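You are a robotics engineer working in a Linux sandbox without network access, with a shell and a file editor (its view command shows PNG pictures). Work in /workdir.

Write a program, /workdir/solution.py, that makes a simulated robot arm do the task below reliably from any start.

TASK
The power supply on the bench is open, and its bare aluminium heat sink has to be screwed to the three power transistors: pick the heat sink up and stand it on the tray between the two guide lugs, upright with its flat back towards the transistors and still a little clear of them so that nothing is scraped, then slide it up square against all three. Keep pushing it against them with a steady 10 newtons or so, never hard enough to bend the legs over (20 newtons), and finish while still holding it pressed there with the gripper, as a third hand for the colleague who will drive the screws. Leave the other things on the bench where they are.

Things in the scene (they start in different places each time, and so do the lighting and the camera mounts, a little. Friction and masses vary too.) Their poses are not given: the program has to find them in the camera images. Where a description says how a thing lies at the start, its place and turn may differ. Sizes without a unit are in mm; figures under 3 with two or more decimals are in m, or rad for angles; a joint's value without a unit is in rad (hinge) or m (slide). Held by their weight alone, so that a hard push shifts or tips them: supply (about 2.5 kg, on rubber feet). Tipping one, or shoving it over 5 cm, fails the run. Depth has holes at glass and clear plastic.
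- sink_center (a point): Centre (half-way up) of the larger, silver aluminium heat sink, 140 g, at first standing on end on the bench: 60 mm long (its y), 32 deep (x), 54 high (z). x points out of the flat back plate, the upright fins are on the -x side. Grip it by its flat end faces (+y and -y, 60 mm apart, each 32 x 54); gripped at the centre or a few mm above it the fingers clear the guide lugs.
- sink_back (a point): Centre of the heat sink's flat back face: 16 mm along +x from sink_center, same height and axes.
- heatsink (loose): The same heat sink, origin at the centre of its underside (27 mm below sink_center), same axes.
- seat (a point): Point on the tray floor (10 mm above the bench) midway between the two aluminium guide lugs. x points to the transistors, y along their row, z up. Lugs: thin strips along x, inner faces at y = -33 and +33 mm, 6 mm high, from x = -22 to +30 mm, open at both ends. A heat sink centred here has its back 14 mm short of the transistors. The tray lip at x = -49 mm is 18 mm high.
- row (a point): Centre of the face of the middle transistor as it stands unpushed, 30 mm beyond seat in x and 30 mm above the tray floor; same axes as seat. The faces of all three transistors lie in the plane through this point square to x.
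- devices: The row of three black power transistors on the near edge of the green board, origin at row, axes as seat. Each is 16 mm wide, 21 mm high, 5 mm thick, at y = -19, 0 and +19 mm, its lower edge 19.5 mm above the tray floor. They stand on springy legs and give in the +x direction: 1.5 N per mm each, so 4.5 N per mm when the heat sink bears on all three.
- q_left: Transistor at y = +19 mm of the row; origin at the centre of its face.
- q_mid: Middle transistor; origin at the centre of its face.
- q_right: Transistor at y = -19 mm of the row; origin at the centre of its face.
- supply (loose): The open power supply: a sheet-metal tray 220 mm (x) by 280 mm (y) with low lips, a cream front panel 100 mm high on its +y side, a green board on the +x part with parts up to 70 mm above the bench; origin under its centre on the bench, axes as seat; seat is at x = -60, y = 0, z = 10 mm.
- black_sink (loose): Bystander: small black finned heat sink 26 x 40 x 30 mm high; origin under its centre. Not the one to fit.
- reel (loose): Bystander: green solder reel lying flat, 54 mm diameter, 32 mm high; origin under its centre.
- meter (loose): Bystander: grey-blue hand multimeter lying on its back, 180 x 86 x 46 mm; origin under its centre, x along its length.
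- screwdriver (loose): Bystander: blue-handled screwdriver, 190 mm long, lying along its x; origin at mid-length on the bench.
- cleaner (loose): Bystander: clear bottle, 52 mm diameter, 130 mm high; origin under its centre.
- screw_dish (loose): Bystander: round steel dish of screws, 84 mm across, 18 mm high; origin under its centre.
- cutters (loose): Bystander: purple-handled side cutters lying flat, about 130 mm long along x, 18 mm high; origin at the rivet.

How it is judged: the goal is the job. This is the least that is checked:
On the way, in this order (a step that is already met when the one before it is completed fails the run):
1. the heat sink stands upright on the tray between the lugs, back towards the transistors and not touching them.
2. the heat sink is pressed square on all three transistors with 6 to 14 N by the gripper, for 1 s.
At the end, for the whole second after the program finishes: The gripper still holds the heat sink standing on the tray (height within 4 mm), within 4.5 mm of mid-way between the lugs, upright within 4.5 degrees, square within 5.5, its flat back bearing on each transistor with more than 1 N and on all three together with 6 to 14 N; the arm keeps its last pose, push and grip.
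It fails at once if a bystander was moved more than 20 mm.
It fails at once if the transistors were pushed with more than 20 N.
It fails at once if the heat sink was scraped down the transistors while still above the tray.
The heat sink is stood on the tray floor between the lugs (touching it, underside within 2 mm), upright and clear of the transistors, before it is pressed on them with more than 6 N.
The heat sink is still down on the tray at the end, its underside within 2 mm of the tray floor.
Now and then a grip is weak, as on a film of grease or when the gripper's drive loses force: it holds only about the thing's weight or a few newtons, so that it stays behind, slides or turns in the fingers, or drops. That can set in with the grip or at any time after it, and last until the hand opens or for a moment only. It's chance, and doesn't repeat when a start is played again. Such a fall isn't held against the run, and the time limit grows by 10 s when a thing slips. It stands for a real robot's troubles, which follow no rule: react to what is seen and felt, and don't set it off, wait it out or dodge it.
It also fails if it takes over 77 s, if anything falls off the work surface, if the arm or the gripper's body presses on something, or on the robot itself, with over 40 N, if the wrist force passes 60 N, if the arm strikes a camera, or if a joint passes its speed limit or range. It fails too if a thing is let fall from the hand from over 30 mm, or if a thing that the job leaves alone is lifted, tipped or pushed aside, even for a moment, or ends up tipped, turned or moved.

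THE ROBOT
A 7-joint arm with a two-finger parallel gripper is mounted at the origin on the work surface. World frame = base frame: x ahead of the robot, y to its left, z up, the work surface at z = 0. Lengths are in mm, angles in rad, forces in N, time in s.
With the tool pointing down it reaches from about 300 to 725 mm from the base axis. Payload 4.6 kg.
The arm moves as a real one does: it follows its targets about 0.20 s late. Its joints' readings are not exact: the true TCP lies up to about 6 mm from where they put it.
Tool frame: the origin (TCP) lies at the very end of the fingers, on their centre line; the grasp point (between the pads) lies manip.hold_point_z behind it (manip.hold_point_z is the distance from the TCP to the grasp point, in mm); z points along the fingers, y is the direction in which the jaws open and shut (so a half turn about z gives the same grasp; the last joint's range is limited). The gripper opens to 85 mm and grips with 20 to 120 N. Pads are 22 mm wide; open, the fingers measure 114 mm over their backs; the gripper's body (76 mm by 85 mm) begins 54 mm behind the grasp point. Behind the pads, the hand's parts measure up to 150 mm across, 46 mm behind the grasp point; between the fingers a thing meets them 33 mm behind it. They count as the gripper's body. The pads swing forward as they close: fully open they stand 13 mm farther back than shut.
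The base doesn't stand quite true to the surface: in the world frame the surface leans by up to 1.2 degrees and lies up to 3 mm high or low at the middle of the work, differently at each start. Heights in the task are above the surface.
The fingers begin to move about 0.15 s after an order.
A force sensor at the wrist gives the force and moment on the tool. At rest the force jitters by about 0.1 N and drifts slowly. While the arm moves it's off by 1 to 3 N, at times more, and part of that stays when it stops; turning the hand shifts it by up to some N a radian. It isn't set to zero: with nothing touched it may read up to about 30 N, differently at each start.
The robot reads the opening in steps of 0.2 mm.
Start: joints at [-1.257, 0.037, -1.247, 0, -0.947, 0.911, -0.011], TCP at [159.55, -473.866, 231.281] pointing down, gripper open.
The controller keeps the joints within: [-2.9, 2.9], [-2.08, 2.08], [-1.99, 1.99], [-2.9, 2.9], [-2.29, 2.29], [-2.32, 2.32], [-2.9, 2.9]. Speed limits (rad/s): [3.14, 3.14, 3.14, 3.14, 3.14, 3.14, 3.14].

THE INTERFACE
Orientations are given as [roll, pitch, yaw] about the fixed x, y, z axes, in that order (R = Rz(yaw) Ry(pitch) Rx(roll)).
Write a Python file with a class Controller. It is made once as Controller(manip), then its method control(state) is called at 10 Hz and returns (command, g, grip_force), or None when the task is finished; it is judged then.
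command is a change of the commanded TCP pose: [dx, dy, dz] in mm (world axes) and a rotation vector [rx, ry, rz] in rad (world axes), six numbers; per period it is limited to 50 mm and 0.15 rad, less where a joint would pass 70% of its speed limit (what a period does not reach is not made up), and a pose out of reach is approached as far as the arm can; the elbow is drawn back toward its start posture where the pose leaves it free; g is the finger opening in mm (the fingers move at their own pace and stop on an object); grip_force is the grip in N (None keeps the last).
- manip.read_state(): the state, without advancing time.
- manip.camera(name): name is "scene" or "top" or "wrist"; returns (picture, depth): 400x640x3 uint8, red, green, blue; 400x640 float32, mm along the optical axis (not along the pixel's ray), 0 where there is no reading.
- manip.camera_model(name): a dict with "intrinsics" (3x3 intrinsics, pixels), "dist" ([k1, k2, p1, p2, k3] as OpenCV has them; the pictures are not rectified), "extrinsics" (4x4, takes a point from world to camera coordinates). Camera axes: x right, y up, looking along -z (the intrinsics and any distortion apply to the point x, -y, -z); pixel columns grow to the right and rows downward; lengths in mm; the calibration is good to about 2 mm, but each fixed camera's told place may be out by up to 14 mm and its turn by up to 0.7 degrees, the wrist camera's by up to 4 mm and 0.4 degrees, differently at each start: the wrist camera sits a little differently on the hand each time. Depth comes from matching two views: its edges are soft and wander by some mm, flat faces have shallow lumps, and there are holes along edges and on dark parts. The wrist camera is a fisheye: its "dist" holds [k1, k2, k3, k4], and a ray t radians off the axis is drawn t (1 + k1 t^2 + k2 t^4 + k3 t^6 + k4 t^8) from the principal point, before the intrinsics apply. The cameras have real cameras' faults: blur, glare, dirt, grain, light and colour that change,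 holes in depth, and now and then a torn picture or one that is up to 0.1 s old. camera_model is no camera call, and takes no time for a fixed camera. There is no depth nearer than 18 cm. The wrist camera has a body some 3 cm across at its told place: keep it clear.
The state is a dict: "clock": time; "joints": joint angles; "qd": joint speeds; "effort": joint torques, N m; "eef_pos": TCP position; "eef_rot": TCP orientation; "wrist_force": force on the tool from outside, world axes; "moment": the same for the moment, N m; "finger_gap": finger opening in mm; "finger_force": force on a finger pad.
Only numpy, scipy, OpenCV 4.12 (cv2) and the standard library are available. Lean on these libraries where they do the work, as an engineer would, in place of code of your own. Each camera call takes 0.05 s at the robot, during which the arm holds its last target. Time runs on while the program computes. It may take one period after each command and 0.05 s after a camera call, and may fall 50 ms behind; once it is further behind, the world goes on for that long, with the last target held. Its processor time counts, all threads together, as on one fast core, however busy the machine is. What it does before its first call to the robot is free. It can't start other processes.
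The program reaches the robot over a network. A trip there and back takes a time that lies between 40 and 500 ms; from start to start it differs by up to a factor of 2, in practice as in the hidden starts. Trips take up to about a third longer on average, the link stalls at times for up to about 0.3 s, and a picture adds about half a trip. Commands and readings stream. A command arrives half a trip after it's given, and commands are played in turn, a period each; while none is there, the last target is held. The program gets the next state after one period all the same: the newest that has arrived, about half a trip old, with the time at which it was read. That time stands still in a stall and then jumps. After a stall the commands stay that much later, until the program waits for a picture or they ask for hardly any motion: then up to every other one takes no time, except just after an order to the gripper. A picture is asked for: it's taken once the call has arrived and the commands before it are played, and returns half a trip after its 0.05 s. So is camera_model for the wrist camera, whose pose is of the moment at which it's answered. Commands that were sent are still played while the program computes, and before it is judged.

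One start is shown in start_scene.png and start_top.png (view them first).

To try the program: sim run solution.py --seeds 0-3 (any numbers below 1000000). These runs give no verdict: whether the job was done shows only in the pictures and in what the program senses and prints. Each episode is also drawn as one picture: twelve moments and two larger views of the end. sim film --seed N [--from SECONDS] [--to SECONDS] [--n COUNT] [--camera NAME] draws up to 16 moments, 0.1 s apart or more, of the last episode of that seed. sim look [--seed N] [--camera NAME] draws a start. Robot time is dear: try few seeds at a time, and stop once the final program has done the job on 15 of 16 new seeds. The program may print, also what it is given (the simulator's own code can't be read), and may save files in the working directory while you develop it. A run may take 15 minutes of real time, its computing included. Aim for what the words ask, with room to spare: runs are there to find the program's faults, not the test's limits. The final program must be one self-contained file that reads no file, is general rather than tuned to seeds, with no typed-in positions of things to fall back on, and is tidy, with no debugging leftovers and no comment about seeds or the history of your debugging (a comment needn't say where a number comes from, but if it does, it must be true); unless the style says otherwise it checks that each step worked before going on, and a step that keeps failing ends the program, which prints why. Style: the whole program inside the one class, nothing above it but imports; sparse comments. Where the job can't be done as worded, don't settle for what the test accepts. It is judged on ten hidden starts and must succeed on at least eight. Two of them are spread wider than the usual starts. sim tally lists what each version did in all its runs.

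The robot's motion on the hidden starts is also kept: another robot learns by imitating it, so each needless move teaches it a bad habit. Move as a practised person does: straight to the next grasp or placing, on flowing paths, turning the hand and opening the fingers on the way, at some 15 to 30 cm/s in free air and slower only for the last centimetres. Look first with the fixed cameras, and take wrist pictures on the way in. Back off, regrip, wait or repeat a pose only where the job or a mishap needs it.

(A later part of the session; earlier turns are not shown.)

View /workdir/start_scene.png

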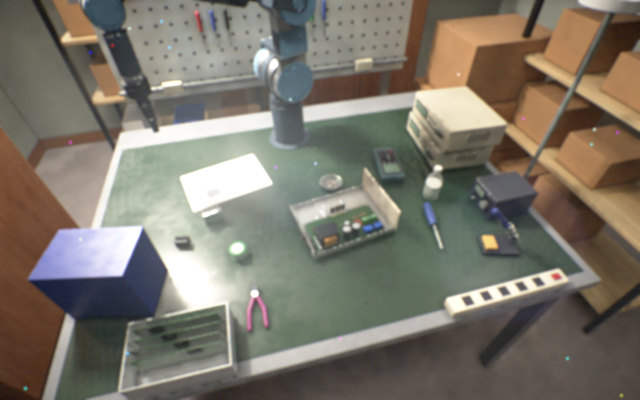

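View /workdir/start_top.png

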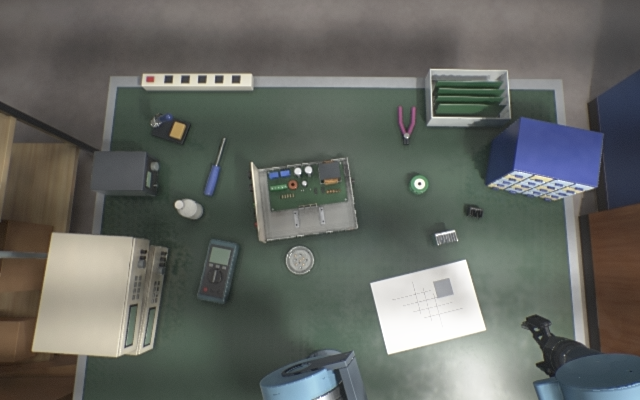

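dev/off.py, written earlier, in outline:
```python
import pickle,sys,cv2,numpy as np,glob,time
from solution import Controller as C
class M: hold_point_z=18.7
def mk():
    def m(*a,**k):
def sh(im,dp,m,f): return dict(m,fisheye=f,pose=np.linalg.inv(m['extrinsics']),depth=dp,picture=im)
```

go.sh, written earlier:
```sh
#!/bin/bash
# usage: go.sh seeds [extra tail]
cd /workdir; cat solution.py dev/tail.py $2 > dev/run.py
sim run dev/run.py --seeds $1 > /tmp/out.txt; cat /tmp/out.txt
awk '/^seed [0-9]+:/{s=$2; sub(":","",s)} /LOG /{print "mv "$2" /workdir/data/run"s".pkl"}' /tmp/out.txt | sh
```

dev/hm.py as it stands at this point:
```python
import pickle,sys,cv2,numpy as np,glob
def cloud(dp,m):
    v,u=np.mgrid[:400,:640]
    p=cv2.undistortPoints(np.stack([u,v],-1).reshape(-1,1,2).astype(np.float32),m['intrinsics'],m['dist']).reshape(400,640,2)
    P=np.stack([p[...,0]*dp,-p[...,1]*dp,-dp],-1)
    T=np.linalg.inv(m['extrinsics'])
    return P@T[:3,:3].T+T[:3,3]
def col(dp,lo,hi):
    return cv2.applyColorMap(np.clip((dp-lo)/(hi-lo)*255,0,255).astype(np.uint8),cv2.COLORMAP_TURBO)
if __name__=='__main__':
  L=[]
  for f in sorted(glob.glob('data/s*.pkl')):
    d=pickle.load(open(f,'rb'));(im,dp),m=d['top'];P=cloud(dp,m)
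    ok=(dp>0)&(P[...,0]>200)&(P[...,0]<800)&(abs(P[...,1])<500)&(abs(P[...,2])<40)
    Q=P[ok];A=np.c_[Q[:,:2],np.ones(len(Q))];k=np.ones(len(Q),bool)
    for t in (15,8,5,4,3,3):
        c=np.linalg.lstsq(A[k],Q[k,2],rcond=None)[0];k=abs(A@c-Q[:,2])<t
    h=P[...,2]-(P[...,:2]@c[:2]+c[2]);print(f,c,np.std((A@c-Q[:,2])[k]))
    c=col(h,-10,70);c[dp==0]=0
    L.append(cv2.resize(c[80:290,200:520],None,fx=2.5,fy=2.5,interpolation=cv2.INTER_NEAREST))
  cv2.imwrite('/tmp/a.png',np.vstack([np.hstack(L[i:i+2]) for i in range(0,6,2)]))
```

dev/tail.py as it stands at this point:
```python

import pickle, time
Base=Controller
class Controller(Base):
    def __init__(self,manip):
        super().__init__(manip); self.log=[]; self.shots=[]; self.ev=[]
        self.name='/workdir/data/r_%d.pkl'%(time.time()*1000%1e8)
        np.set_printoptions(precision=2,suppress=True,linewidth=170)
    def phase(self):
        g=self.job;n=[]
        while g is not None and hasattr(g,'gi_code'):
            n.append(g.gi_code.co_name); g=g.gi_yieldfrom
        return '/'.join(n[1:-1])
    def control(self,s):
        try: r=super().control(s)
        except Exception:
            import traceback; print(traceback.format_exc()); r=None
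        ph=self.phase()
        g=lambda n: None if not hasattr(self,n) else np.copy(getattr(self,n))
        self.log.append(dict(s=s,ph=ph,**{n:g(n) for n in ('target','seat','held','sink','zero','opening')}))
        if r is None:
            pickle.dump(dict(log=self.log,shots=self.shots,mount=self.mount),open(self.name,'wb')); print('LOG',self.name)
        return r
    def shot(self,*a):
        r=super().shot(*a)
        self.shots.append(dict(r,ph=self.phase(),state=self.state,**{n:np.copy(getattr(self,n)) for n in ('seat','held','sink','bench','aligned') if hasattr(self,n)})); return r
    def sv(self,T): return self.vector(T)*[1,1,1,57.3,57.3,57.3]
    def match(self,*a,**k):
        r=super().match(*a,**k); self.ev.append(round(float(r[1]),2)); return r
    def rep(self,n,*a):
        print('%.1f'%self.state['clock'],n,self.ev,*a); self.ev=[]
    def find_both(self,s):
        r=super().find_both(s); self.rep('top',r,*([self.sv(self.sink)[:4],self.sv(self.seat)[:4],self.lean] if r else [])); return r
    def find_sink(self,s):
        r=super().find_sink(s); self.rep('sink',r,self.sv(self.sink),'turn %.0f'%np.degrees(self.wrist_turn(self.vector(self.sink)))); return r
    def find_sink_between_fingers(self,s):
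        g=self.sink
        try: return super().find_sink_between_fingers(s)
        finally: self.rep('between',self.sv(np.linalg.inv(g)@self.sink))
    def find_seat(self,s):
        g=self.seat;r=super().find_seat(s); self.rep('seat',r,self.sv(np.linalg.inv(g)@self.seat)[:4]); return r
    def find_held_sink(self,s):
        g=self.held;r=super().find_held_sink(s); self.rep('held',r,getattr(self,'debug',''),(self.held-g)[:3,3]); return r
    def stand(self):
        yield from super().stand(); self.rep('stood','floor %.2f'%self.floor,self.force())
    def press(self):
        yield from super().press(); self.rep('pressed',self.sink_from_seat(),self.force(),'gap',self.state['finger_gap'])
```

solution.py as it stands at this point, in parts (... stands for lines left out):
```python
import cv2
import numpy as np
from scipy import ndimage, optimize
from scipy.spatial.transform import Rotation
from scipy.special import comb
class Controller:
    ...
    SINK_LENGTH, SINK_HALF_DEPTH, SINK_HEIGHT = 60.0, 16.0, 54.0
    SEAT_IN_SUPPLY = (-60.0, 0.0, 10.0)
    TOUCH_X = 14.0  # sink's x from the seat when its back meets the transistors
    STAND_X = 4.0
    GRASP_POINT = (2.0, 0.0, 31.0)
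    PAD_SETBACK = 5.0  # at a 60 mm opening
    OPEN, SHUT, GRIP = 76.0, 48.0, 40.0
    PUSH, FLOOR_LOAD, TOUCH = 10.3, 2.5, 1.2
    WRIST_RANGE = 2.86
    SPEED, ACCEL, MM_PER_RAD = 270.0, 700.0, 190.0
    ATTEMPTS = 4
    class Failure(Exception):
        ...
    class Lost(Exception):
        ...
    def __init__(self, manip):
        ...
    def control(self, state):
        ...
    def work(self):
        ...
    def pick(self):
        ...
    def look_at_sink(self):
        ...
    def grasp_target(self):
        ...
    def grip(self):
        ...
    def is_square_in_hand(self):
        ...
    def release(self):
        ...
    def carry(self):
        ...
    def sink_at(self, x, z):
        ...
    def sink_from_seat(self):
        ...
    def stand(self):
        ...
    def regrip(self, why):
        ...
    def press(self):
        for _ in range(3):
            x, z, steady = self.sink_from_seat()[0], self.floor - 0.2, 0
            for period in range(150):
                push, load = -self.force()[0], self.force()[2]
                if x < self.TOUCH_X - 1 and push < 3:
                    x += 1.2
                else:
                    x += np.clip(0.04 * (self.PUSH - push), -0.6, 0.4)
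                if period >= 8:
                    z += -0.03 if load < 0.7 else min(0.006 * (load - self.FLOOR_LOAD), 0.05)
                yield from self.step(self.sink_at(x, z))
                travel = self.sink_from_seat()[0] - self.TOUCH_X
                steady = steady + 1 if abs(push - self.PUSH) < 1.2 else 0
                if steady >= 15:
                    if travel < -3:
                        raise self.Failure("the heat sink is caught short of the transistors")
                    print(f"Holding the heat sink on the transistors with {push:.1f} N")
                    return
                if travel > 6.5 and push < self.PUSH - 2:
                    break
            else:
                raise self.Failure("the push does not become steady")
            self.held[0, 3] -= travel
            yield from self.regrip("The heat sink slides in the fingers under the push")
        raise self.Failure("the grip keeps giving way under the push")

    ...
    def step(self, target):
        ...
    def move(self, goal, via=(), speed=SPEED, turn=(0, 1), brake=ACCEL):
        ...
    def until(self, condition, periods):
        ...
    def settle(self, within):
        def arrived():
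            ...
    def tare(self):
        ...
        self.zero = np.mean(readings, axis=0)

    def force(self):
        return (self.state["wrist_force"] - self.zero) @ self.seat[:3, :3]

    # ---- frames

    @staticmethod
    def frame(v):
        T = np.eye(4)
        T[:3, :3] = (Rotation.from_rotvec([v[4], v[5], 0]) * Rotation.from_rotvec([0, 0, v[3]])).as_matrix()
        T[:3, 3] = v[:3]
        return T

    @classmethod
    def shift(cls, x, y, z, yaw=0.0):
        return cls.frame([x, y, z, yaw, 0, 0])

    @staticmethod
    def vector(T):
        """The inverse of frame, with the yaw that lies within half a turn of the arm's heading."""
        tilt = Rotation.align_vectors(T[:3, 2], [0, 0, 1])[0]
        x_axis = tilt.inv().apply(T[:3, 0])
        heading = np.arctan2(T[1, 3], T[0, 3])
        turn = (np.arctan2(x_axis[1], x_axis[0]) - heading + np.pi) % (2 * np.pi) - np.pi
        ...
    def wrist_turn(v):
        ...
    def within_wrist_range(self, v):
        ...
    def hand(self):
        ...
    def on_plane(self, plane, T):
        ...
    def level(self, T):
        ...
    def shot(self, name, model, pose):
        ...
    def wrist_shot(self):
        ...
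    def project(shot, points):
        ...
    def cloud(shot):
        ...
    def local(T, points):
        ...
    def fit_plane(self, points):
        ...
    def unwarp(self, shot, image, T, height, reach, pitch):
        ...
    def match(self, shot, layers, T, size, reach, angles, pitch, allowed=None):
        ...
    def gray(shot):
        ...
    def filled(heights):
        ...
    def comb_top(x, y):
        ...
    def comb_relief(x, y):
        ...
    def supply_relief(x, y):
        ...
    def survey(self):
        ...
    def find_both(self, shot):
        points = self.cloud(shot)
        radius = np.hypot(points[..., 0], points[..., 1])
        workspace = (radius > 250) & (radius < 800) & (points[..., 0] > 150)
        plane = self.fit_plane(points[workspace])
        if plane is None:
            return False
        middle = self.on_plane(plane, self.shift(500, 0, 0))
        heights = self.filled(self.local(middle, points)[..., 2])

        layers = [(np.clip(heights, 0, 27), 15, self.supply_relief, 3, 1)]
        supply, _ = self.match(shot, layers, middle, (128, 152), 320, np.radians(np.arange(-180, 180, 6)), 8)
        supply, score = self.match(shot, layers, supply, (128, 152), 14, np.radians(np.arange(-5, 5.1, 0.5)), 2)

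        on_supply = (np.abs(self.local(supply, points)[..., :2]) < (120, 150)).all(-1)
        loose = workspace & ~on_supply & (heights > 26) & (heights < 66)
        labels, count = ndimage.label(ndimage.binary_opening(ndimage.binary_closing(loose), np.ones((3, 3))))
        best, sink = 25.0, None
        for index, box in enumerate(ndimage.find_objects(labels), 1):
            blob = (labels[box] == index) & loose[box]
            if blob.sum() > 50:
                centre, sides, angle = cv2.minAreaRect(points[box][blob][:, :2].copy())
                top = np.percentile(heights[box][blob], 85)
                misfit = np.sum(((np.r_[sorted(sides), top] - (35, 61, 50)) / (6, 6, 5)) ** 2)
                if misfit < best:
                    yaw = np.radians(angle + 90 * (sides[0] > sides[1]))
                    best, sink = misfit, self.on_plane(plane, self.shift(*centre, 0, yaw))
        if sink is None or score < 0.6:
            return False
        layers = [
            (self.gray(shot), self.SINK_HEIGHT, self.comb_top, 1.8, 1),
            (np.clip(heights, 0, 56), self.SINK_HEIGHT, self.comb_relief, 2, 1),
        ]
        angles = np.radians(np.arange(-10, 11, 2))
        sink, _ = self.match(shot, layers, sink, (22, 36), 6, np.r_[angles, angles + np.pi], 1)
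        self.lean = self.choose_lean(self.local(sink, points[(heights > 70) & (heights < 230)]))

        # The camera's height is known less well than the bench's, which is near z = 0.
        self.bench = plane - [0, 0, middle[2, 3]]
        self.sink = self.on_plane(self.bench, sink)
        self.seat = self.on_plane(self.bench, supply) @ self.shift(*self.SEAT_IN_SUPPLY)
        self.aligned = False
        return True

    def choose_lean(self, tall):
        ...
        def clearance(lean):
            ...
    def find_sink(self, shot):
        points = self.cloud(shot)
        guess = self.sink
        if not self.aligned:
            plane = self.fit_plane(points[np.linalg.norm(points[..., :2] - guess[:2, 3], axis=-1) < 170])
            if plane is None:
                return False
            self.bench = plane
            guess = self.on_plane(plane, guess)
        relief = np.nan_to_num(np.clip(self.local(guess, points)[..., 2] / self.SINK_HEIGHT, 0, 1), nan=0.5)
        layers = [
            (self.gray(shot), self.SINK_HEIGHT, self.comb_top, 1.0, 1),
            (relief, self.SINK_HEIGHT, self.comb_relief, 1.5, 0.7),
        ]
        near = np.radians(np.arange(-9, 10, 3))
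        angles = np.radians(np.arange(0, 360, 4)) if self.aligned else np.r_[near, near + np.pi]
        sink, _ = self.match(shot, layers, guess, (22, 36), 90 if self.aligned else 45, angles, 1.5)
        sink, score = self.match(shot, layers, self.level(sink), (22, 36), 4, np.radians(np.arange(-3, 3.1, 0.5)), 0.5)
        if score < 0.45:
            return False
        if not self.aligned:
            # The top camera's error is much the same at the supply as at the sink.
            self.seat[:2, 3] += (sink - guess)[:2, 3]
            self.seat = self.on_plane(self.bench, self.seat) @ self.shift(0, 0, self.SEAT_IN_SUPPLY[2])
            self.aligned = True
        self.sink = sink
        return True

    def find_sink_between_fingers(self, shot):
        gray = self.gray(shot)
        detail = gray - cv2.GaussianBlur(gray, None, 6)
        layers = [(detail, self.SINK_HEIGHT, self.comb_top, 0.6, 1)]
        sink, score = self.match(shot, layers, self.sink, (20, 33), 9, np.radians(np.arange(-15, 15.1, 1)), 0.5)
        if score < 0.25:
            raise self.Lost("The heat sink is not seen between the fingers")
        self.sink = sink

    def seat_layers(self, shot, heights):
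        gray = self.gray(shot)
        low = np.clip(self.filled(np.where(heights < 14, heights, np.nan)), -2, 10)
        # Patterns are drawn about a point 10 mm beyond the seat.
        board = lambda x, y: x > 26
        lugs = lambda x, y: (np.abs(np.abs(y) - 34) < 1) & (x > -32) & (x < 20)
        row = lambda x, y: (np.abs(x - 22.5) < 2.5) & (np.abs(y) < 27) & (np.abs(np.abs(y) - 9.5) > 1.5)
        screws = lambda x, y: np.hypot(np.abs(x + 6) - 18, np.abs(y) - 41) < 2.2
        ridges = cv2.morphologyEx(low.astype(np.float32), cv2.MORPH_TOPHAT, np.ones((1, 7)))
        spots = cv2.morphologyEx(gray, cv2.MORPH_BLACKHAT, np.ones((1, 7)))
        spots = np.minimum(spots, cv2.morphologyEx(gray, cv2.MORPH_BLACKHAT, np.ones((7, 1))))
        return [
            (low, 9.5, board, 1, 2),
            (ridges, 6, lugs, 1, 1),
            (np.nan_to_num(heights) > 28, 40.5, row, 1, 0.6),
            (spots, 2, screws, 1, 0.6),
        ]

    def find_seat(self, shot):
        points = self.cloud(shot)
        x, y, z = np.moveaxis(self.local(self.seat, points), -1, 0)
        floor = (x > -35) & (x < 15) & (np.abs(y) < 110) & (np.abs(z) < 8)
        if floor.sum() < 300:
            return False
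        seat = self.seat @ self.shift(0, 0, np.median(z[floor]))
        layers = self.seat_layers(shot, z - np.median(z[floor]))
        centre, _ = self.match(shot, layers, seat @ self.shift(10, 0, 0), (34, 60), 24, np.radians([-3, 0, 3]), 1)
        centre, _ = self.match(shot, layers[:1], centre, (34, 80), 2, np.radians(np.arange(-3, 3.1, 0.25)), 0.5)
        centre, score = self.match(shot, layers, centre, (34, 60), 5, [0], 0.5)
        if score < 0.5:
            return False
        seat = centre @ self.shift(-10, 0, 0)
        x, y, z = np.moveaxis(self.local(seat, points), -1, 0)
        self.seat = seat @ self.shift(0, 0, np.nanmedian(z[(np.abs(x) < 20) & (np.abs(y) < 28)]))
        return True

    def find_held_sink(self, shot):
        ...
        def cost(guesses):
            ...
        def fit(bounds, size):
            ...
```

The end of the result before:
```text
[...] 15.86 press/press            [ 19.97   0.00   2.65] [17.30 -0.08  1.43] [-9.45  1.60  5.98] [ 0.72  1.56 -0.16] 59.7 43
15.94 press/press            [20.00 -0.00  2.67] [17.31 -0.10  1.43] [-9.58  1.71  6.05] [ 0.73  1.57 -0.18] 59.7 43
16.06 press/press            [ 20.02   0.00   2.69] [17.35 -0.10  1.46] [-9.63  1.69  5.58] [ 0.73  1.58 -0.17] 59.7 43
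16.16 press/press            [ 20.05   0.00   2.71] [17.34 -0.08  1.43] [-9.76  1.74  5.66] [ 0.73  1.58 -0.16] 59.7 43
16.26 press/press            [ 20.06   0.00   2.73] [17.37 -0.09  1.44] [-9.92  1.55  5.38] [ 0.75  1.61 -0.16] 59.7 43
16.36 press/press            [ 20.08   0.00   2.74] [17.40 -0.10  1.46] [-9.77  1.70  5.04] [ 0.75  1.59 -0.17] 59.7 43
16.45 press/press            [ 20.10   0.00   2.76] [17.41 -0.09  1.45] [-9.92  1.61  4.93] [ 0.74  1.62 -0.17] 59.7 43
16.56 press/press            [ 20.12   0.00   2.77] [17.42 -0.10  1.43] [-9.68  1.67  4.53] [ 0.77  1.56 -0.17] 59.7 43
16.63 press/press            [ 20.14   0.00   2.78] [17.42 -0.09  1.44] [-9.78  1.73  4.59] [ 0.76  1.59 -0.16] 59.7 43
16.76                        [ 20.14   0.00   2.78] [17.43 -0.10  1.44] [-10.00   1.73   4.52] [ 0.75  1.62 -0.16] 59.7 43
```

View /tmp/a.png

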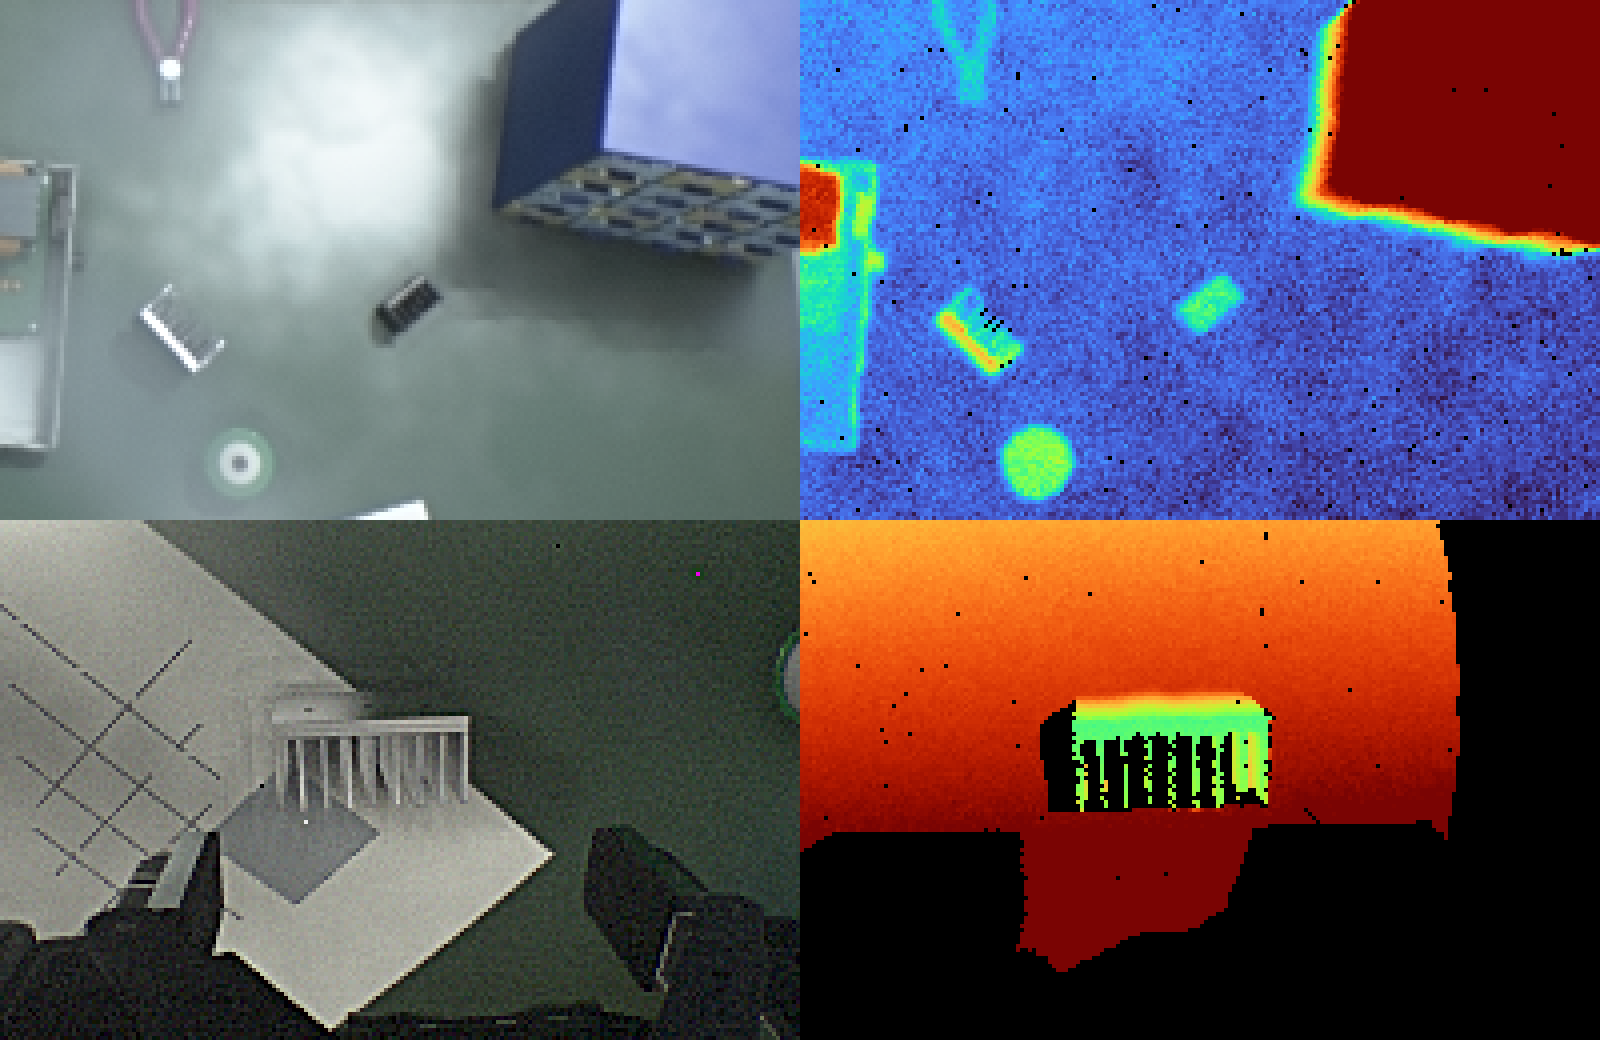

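```bash
cd /workdir; python3 - <<'E'
s=open('solution.py').read()
def R(a,b):
    global s
    assert a in s,a
    s=s.replace(a,b)
a=s.index("        on_supply = (");b=s.index("        self.lean = self.choose_lean")
s=s[:a]+'''        if score < 0.65:
            return False

        on_supply = (np.abs(self.local(supply, points)[..., :2]) < (120, 160)).all(-1)
        beside_tall = ndimage.maximum_filter(heights, 11) > 72
        labels, _ = ndimage.label(workspace & ~on_supply & ~beside_tall & (heights > 39), np.ones((3, 3)))
        layers = [
            (self.detail(shot, 5), self.SINK_HEIGHT, self.comb_top, 1.8, 1),
            (np.clip(heights, 0, 56), self.SINK_HEIGHT, self.comb_relief, 2, 1),
        ]
        found = []
        for index, box in enumerate(ndimage.find_objects(labels), 1):
            blob = points[box][labels[box] == index]
            if 10 < len(blob) < 450:
                guess = self.on_plane(plane, self.shift(*blob.mean(0)))
                found.append(self.match(shot, layers, guess, (24, 38), 20, np.radians(np.arange(0, 360, 9)), 2))
        if not found:
            return False
        sink, _ = max(found, key=lambda result: result[1])
        angles = np.radians(np.arange(-6, 7, 2))
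        sink, score = self.match(shot, layers, sink, (22, 36), 6, np.r_[angles, angles + np.pi], 1)
        if score < 0.5:
            return False
'''+s[b:]
R("0.5)), 2)\n\n        if score","0.5)), 2)\n        if score")
R('''    @staticmethod
    def filled(''','''    def detail(self, shot, radius):
        gray = np.log(self.gray(shot) + 20)
        return gray - cv2.GaussianBlur(gray, None, radius)

    @staticmethod
    def filled(''')
R("(self.gray(shot), self.SINK_HEIGHT, self.comb_top, 1.0, 1)","(self.detail(shot, 6), self.SINK_HEIGHT, self.comb_top, 1.0, 1)")
R('''        gray = self.gray(shot)
        detail = gray - cv2.GaussianBlur(gray, None, 6)
        layers = [(detail,''','''        layers = [(self.detail(shot, 6),''')
R("(np.abs(z) < 8)","(np.abs(z) < 15)")
R("self.floor - 0.2, 0","self.floor, 0")
R('''period >= 8:
                    z += -0.03 if load < 0.7 else min(0.006 * (load - self.FLOOR_LOAD), 0.05)''','''period >= 7:
                    z += -0.04 if load < 0.7 else min(0.012 * (load - self.FLOOR_LOAD), 0.08)''')
R("np.radians(np.arange(-3, 3.1, 0.25)), 0.5)","np.radians(np.arange(-3, 3.1, 0.3)), 0.8)")
open('solution.py','w').write(s)
E
cat > dev/off2.py <<'E'
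import sys;sys.path.insert(0,'dev')
from off import *
def rec(c):
    c.v=False;om=c.match;c.ev=[]
    def m(*a,**k):
        r=om(*a,**k);c.ev.append(round(float(r[1]),2));c.last=(a,r,om);return r
    c.match=m
def flip(c):
    a,r,om=c.last;return om(a[0],a[1],r[0]@C.shift(0,0,0,np.pi),a[3],8,np.radians([-2,0,2]),1)[1]
def each(c,layers=None):
    a,r,om=c.last;o=[]
    for l in a[1]:
        T,s=om(a[0],[l],r[0],a[3],12,[0],.5);o.append('(%.1f %.1f|%.2f)'%(*(np.linalg.inv(r[0])@T)[:2,3],s))
    return ' '.join(o)
if __name__=='__main__':
  what=sys.argv[1]
  if 't' in what:
    for f in sorted(glob.glob('data/s*.pkl')+glob.glob('data/run*.pkl')):
        d=pickle.load(open(f,'rb'));c=mk();rec(c)
        s=d['shots'][0] if 'shots' in d else sh(*d['top'][0],d['top'][1],False)
        t=time.process_time();r=c.find_both(s);t=time.process_time()-t
        print(f[5:-4],r,c.ev,'flip %.2f'%flip(c),show(c.sink)[:4] if r else '',getattr(c,'lean',''),'%.2fs'%t)
  for f in sorted(glob.glob('data/run*.pkl')):
    d=pickle.load(open(f,'rb'))
    for s in d['shots'][1:]:
        c=mk();rec(c);c.mount=d['mount']
        for n in ('seat','held','sink','bench','aligned'):
            if n in s: setattr(c,n,s[n].copy())
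        t=time.process_time()
        if 'w' in what and 'look_at' in s['ph']+'':
            r=c.find_sink(s);print(f[5:-4],'sink',r,c.ev,'%.2fs'%(time.process_time()-t),'flip %.2f'%flip(c),each(c))
        if 's' in what and 'carry' in s['ph']:
            r=c.find_seat(s);print(f[5:-4],'seat',r,c.ev,'%.2fs'%(time.process_time()-t),each(c))
E
python3 - <<'E'
s=open('/workdir/dev/tail.py').read()
s=s.replace("dict(r,ph=self.phase(),","dict(r,ph='/'.join(f.name for f in traceback.extract_stack()),").replace("import pickle, time","import pickle, time, traceback").replace("import traceback; ","")
open('/workdir/dev/tail.py','w').write(s)
import pickle,glob
for f in glob.glob('/workdir/data/run*.pkl'):
    d=pickle.load(open(f,'rb'));d['shots'][1]['ph']='look_at';d['shots'][2]['ph']='carry';pickle.dump(d,open(f,'wb'))
E
OMP_NUM_THREADS=1 python3 dev/off2.py tws
```

```text
run11 True [0.89, 0.89, 0.83, 0.53, 0.51, 0.34, 0.49, 0.44, 0.43, 0.4, 0.83] flip 0.65 [ 520.82 -452.89    3.55 -203.01] 0.0 0.58s
run3 True [0.84, 0.88, 0.57, 0.83, 0.48, 0.34, 0.49, 0.37, 0.86] flip 0.56 [ 455.14 -421.58    0.05 -155.01] 0.0 0.49s
run48 True [0.86, 0.85, 0.88, 0.53, 0.36, 0.37, 0.46, 0.41, 0.38, 0.35, 0.87] flip 0.62 [ 541.63 -358.99    6.23  -43.  ] 0.0 0.57s
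run57 True [0.86, 0.85, 0.56, 0.7, 0.42, 0.57, 0.69] flip 0.57 [ 325.78 -305.77   -3.16   56.  ] 0.0 0.41s
s0_862 True [0.85, 0.85, 0.88, 0.51, 0.38, 0.43, 0.49, 0.5, 0.52, 0.88] flip 0.60 [ 556.06 -167.48   -2.45  -74.01] 0.0 0.54s
s11_ True [0.9, 0.89, 0.84, 0.52, 0.49, 0.32, 0.42, 0.41, 0.84] flip 0.58 [ 519.94 -452.69    3.69 -203.01] 0.0 0.49s
s2_ True [0.87, 0.87, 0.84, 0.52, 0.53, 0.36, 0.5, 0.52, 0.39, 0.42, 0.83] flip 0.72 [ 624.14 -308.81   -4.21  -29.  ] 0.0 0.56s
s39_ True [0.86, 0.88, 0.55, 0.62, 0.49, 0.34, 0.35, 0.61] flip 0.38 [ 488.97 -218.35   -1.74  131.01] 0.0 0.47s
s6_ True [0.87, 0.89, 0.83, 0.53, 0.54, 0.4, 0.39, 0.83] flip 0.52 [ 515.39 -232.05    0.98  -34.  ] 0.0 0.49s
s7_ True [0.89, 0.9, 0.53, 0.8, 0.48, 0.48, 0.37, 0.38, 0.84] flip 0.62 [ 378.86 -403.12   -8.21   22.  ] 0.0 0.43s
s9_ True [0.87, 0.86, 0.82, 0.53, 0.36, 0.44, 0.47, 0.83] flip 0.63 [ 534.78 -164.81    1.02  -22.  ] 0.0 0.49s
run11 sink True [0.69, 0.69] 0.13s flip 0.47 (-0.5 0.0|0.72) (2.5 0.0|0.72)
run11 seat True [0.78, 0.86, 0.78] 0.27s (-0.5 -12.0|0.87) (1.0 0.0|0.54) (0.5 1.5|0.94) (-0.5 0.0|0.81)
run3 sink True [0.68, 0.73] 0.13s flip 0.49 (-0.5 -0.0|0.74) (2.0 0.5|0.74)
run3 seat True [0.78, 0.85, 0.79] 0.26s (-0.5 -12.0|0.83) (-0.5 0.0|0.63) (1.0 -0.0|0.95) (-0.5 0.0|0.79)
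run48 sink True [0.66, 0.7] 0.13s flip 0.48 (-0.5 0.0|0.74) (3.0 0.0|0.71)
run48 seat True [0.78, 0.88, 0.78] 0.26s (-0.5 -12.0|0.85) (-12.0 0.0|0.59) (0.5 0.0|0.93) (0.0 -0.5|0.86)
run57 sink True [0.58, 0.59] 0.13s flip 0.43 (-0.5 -0.0|0.49) (2.0 -0.0|0.77)
run57 seat True [0.75, 0.86, 0.76] 0.23s (-1.0 -12.0|0.84) (-0.5 -0.0|0.47) (0.5 0.5|0.92) (0.0 0.0|0.89)
```

```bash
cd /workdir; python3 - <<'E'
s=open('solution.py').read()
def R(a,b):
    global s
    assert a in s,a
    s=s.replace(a,b)
R('''            (np.clip(heights, 0, 56), self.SINK_HEIGHT, self.comb_relief, 2, 1),
''','''            (np.clip(heights, 0, 56), self.SINK_HEIGHT, self.comb_relief, 2, 0.6),
            (np.clip(heights, 0, 22), self.SINK_HEIGHT * 0.7, self.footprint, 2, 0.6),
''')
R('''    @staticmethod
    def comb_top(x, y):
        fins = np.abs((y + 3.6) % 7.2 - 3.6) < 1.1
        return (np.abs(x) < 16) & (np.abs(y) < 30) & ((x > 10) | fins)

    @staticmethod
    def comb_relief(x, y):
        return ((np.abs(x) < 16) & (np.abs(y) < 30)) * np.where(x > 10, 1.0, 0.8)
''','''    def footprint(self, x, y):
        return (np.abs(x) < self.SINK_HALF_DEPTH) & (np.abs(y) < self.SINK_LENGTH / 2)

    def comb_top(self, x, y):
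        fins = np.abs((y + 3.6) % 7.2 - 3.6) < 1.1
        return self.footprint(x, y) & ((x > 10) | fins)

    def comb_relief(self, x, y):
        return self.footprint(x, y) * np.where(x > 10, 1.0, 0.7)
''')
R('''            blob = points[box][labels[box] == index]
            if 10 < len(blob) < 450:
                guess = self.on_plane(plane, self.shift(*blob.mean(0)))
                found.append(self.match(shot, layers, guess, (24, 38), 20, np.radians(np.arange(0, 360, 9)), 2))''','''            blob = labels[box] == index
            if 10 < blob.sum() < 450 and 44 < np.percentile(heights[box][blob], 90) < 62:
                guess = self.on_plane(plane, self.shift(*points[box][blob].mean(0)))
                found.append(self.match(shot, layers, guess, (27, 42), 21, np.radians(np.arange(0, 360, 10)), 3))''')
R("sink, (22, 36), 6, np.r_[angles","sink, (22, 36), 7, np.r_[angles")
R("np.arange(-6, 7, 2)","np.arange(-8, 9, 2)")
open('solution.py','w').write(s)
open('/tmp/solution.py','w').write(s.replace("            if 10 < blob.sum() < 450 and","            if 10<blob.sum()<450: print('     ',blob.sum(),np.percentile(heights[box][blob], 90).round(1),points[box][blob].mean(0))\n            if 10 < blob.sum() < 450 and"))
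E
OMP_NUM_THREADS=1 python3 dev/off2.py t; cd /tmp; ln -sfn /workdir/data data; ln -sfn /workdir/dev dev;  OMP_NUM_THREADS=1 python3 dev/off2.py t | cut -c1-50 | head -70
```

```text
run11 True [0.89, 0.89, 0.82, 0.58, 0.47, 0.33, 0.36, 0.77] flip 0.59 [ 520.75 -452.99    3.55 -204.02] 0.0 0.59s
run3 True [0.84, 0.88, 0.61, 0.81, 0.34, 0.34, 0.82] flip 0.55 [ 454.86 -420.97    0.05 -156.01] 0.0 0.51s
run48 True [0.86, 0.85, 0.83, 0.57, 0.38, 0.36, 0.33, 0.83] flip 0.60 [ 541.6  -358.7     6.23  -44.  ] 0.0 0.58s
run57 True [0.86, 0.85, 0.59, 0.7, 0.37, 0.7] flip 0.56 [ 325.75 -306.99   -3.16   58.  ] 0.0 0.49s
s0_862 True [0.85, 0.85, 0.85, 0.56, 0.42, 0.38, 0.84] flip 0.59 [ 555.81 -167.86   -2.45  -74.01] 0.0 0.55s
s11_ True [0.9, 0.89, 0.81, 0.55, 0.32, 0.35, 0.77] flip 0.53 [ 520.79 -453.18    3.69 -204.02] 0.0 0.54s
s2_ True [0.87, 0.87, 0.83, 0.58, 0.37, 0.38, 0.4, 0.78] flip 0.67 [ 624.62 -308.58   -4.2   -28.  ] 0.0 0.57s
s39_ True [0.86, 0.88, 0.6, 0.72, 0.38, 0.32, 0.67] flip 0.43 [ 489.59 -219.13   -1.73  132.01] 0.0 0.51s
s6_ True [0.87, 0.89, 0.79, 0.58, 0.43, 0.32, 0.8] flip 0.54 [ 515.22 -232.34    0.99  -34.  ] 0.0 0.52s
s7_ True [0.89, 0.9, 0.57, 0.78, 0.46, 0.38, 0.34, 0.78] flip 0.57 [ 378.81 -402.99   -8.21   22.  ] 0.0 0.48s
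s9_ True [0.87, 0.86, 0.83, 0.57, 0.35, 0.37, 0.81] flip 0.63 [ 534.95 -164.43    1.02  -22.  ] 0.0 0.52s
      194 50.3 [ 522.07 -452.48   48.96]
      29 54.7 [411.42 426.74  44.08]
      17 55.9 [337.72 485.7   43.54]
      27 59.2 [294.55 488.12  47.35]
      39 42.6 [292.72 330.05  38.05]
      12 42.0 [274.02 312.47  38.19]
      16 41.7 [258.83 313.05  37.71]
      171 46.6 [233.08 343.77  40.29]
run11 True [0.89, 0.89, 0.82, 0.58, 0.47, 0.33, 0.
      19 48.8 [486.82 398.87  48.93]
      186 49.8 [ 452.45 -422.91   50.34]
      45 42.2 [335.24 305.22  41.42]
      16 53.8 [318.13 479.52  48.85]
      14 41.3 [301.48 297.05  40.54]
      169 46.2 [265.18 326.59  42.53]
run3 True [0.84, 0.88, 0.61, 0.81, 0.34, 0.34, 0.8
      86 50.2 [ 547.29 -367.48   48.13]
      25 54.0 [458.27 386.08  37.16]
      11 56.9 [372.38 476.64  36.58]
      33 59.3 [330.95 478.91  39.55]
      14 41.1 [326.06 288.07  31.41]
      13 41.2 [298.41 285.59  31.5 ]
      14 40.8 [300.77 300.53  30.89]
      155 45.0 [263.85 290.32  33.44]
run48 True [0.86, 0.85, 0.83, 0.57, 0.38, 0.36, 0.
      34 55.5 [502.32 393.62  40.48]
      106 50.1 [ 330.13 -301.48   33.03]
      249 46.7 [281.72 297.24  32.18]
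      16 41.3 [238.73 329.65  29.09]
run57 True [0.86, 0.85, 0.59, 0.7, 0.37, 0.7] flip
      93 49.7 [ 563.29 -173.58   49.57]
      25 55.1 [441.38 409.8   60.98]
      26 57.4 [336.04 491.04  63.45]
      217 45.6 [284.17 270.5   54.37]
      23 41.4 [237.3  299.71  52.79]
      11 42.0 [246.77 248.9   52.28]
      35 42.0 [233.34 260.12  52.39]
s0_862 True [0.85, 0.85, 0.85, 0.56, 0.42, 0.38, 0
      203 50.4 [ 522.11 -452.67   49.01]
      42 56.4 [410.56 425.89  45.34]
      73 42.0 [302.77 329.93  37.55]
      25 59.4 [296.77 486.87  48.22]
      22 42.9 [271.05 349.33  37.39]
      196 47.1 [228.77 345.45  40.1 ]
s11_ True [0.9, 0.89, 0.81, 0.55, 0.32, 0.35, 0.77
      100 49.9 [ 629.42 -318.28   52.14]
      25 54.7 [514.96 375.88  65.72]
      16 41.9 [382.01 224.08  55.  ]
      20 57.0 [368.34 487.31  67.48]
      14 40.5 [372.44 248.86  54.65]
      21 41.9 [362.34 232.77  54.88]
      29 61.6 [327.01 486.98  70.96]
      159 45.6 [318.77 269.76  57.34]
s2_ True [0.87, 0.87, 0.83, 0.58, 0.37, 0.38, 0.4,
      31 53.1 [479.97 427.05  51.86]
      43 49.7 [ 480.39 -211.28   46.11]
      16 41.3 [365.82 355.19  43.4 ]
      30 58.8 [321.43 484.82  51.65]
      153 45.5 [292.17 366.95  44.65]
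s39_ True [0.86, 0.88, 0.6, 0.72, 0.38, 0.32, 0.67
      54 50.6 [ 525.88 -239.72   55.76]
      43 57.3 [478.67 378.6   57.07]
      19 42.1 [346.86 326.68  50.59]
      41 58.9 [319.26 480.56  61.22]
      178 46.9 [284.43 351.23  53.9 ]
s6_ True [0.87, 0.89, 0.79, 0.58, 0.43, 0.32, 0.8]
      29 55.0 [489.64 411.34  57.02]
      235 50.0 [ 377.88 -403.36   40.19]
      21 52.8 [349.88 482.5   54.39]
      117 42.5 [323.16 303.95  44.26]
```

```bash
cd /workdir; python3 - <<'E'
s=open('solution.py').read()
def R(a,b):
    global s
    assert a in s,a
    s=s.replace(a,b)
R('''        found = []
''','''        tall = points[(heights > 72) & (heights < 230) & (shot["depth"] > 0)]
        found = []
''')
R('''            if 10 < blob.sum() < 450 and 44 < np.percentile(heights[box][blob], 90) < 62:
                guess = self.on_plane(plane, self.shift(*points[box][blob].mean(0)))
''','''            centre, top = points[box][blob].mean(0), np.percentile(heights[box][blob], 90)
            if 10 < blob.sum() < 450 and 45 < top < 59 and np.all(np.hypot(*(tall - centre)[:, :2].T) > 30):
                guess = self.on_plane(plane, self.shift(*centre))
''')
R("self.local(sink, points[(heights > 70) & (heights < 230)])","self.local(sink, tall)")
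open('solution.py','w').write(s)
E
OMP_NUM_THREADS=1 python3 dev/off2.py t; for s in 39 51 31 21; do dev/go.sh $s; done
```

```text
run11 True [0.89, 0.89, 0.82, 0.36, 0.77] flip 0.59 [ 520.75 -452.99    3.55 -204.02] 0.0 0.40s
run3 True [0.84, 0.88, 0.81, 0.34, 0.82] flip 0.55 [ 454.86 -420.97    0.05 -156.01] 0.0 0.38s
run48 True [0.86, 0.85, 0.83, 0.33, 0.83] flip 0.60 [ 541.6  -358.7     6.23  -44.  ] 0.0 0.36s
run57 True [0.86, 0.85, 0.7, 0.37, 0.7] flip 0.56 [ 325.75 -306.99   -3.16   58.  ] 0.0 0.38s
s0_862 True [0.85, 0.85, 0.85, 0.38, 0.84] flip 0.59 [ 555.81 -167.86   -2.45  -74.01] 0.0 0.41s
s11_ True [0.9, 0.89, 0.81, 0.35, 0.77] flip 0.53 [ 520.79 -453.18    3.69 -204.02] 0.0 0.44s
s2_ True [0.87, 0.87, 0.83, 0.4, 0.78] flip 0.67 [ 624.62 -308.58   -4.2   -28.  ] 0.0 0.44s
s39_ True [0.86, 0.88, 0.72, 0.32, 0.67] flip 0.43 [ 489.59 -219.13   -1.73  132.01] 0.0 0.45s
s6_ True [0.87, 0.89, 0.79, 0.32, 0.8] flip 0.54 [ 515.22 -232.34    0.99  -34.  ] 0.0 0.45s
s7_ True [0.89, 0.9, 0.78, 0.34, 0.78] flip 0.57 [ 378.81 -402.99   -8.21   22.  ] 0.0 0.44s
s9_ True [0.87, 0.86, 0.83, 0.37, 0.81] flip 0.63 [ 534.95 -164.43    1.02  -22.  ] 0.0 0.43s
seed 39: ran (18.97 s, 0.47 s of it while the program computed)
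  peaks (forces smoothed over 0.04 s; joint_speed as a share of its limit): {'wrist_N': 17.46, 'joint_speed': 0.53}
  printed:
    0.4 top [0.85, 0.87, 0.74, 0.69] True [ 488.87 -219.12   -1.69  132.01] [468.61   8.76   9.55  -5.5 ] 0.0
    4.5 sink [0.63, 0.65] True [ 484.67 -211.46   -6.12  132.51    0.86   -0.39] turn 156
    9.7 seat [0.73, 0.83, 0.73] True [-0.3  -5.15 -0.18  0.3 ]
    9.7 held [] False (array([-0.76, -1.75, -1.98,  0.  ]), np.float64(-6.382374781370163), array([-0.98, -1.83, -2.6 ,  0.  ]), np.float64(-6.366765141487122)) [ 0.   -1.75  0.  ]
    13.3 stood [] floor 0.98 [-0.27 -0.05  2.18]
    Holding the heat sink on the transistors with 10.9 N
    17.4 pressed [] [17.03 -0.23  1.12] [-11.14   0.42   2.44] gap 59.658
    LOG /workdir/data/r_21591709.pkl
seed 39 drawn, picture: /workdir/pics/film_14_39.png
1 run
seed 51: ran (18.42 s, 0.67 s of it while the program computed)
  peaks (forces smoothed over 0.04 s; joint_speed as a share of its limit): {'wrist_N': 15.96, 'joint_speed': 0.58}
  printed:
    0.4 top [0.85, 0.86, 0.8, 0.34, 0.77] True [ 580.5  -382.74    3.97 -192.01] [498.05 -19.03  10.15  -8.5 ] 0.0
    3.7 sink [0.7, 0.7] True [ 580.29 -395.1    -3.65 -192.51   -0.65    0.13] turn -158
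    9.6 seat [0.78, 0.89, 0.8] True [-0.3   1.64 -0.31  0.9 ]
    9.6 held [] False (array([-1.83,  0.97, -2.23, -0.02]), np.float64(-3.573010730743408), array([ 4.56,  0.34, -6.87,  0.28]), np.float64(-3.0945820301771163)) [0.   0.97 0.  ]
    12.9 stood [] floor 0.95 [-0.93  0.15  4.  ]
    Holding the heat sink on the transistors with 10.3 N
    16.9 pressed [] [16.94 -0.26  1.12] [-10.58   0.09   3.1 ] gap 59.658
    LOG /workdir/data/r_21626914.pkl
seed 51 drawn, picture: /workdir/pics/film_15_51.png
1 run
seed 31: ran (23.3 s, 0.68 s of it while the program computed)
  peaks (forces smoothed over 0.04 s; joint_speed as a share of its limit): {'wrist_N': 15.41, 'joint_speed': 0.57}
  printed:
    0.3 top [0.84, 0.86, 0.78, 0.35, 0.73] True [ 404.09 -300.68   -5.74   82.01] [541.69   6.97  11.19  -1.  ] 0.0
    3.9 sink [0.67, 0.71] True [ 391.07 -300.07   -5.36   82.01    0.39   -0.85] turn 119
    8.7 seat [0.75, 0.87, 0.74] True [-2.   -5.05 -0.31 -0.3 ]
    8.7 held [] False (array([-1.09, -2.57, -1.8 , -0.01]), np.float64(-5.758127290010452), array([-1.16, -2.52, -1.82, -0.01]), np.float64(-5.752462482452392)) [ 0.   -2.57  0.  ]
    12.2 stood [] floor 1.03 [0.09 0.18 2.24]
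    The heat sink slides in the fingers under the push; gripping it afresh
    16.4 between [0.43] [-0.  0. -0.  1.  0.  0.]
    Holding the heat sink on the transistors with 10.4 N
    21.8 pressed [] [15.78  0.19  0.07] [-10.38   3.39   2.66] gap 59.658
    LOG /workdir/data/r_21665459.pkl
seed 31 drawn, picture: /workdir/pics/film_16_31.png
1 run
seed 21: ran (18.24 s, 0.35 s of it while the program computed)
  peaks (forces smoothed over 0.04 s; joint_speed as a share of its limit): {'wrist_N': 13.01, 'joint_speed': 0.27}
  printed:
    0.3 top [0.91, 0.9, 0.79, 0.33, 0.77] True [ 559.79 -386.37   -0.26  -62.  ] [479.18 161.35  10.06 -11.5 ] 0.17453292519943295
    3.4 sink [0.69, 0.72] True [ 550.01 -400.87    1.73  -62.     -0.51    1.72] turn -26
    8.9 seat [0.77, 0.85, 0.77] True [-2.8   0.85 -0.67  0.3 ]
    8.9 held [] False (array([-1.14,  0.32, -2.03, -0.  ]), np.float64(-6.065909504890442), array([-1.25,  0.14, -2.02, -0.01]), np.float64(-6.049211090803146)) [0.   0.32 0.  ]
    12.2 stood [] floor 1.06 [-0.32 -0.14  1.2 ]
    Holding the heat sink on the transistors with 10.7 N
    16.8 pressed [] [16.54 -0.47  1.17] [-10.58   0.13  -0.04] gap 59.658
    LOG /workdir/data/r_21709197.pkl
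seed 21 drawn, picture: /workdir/pics/film_17_21.png
1 run
```

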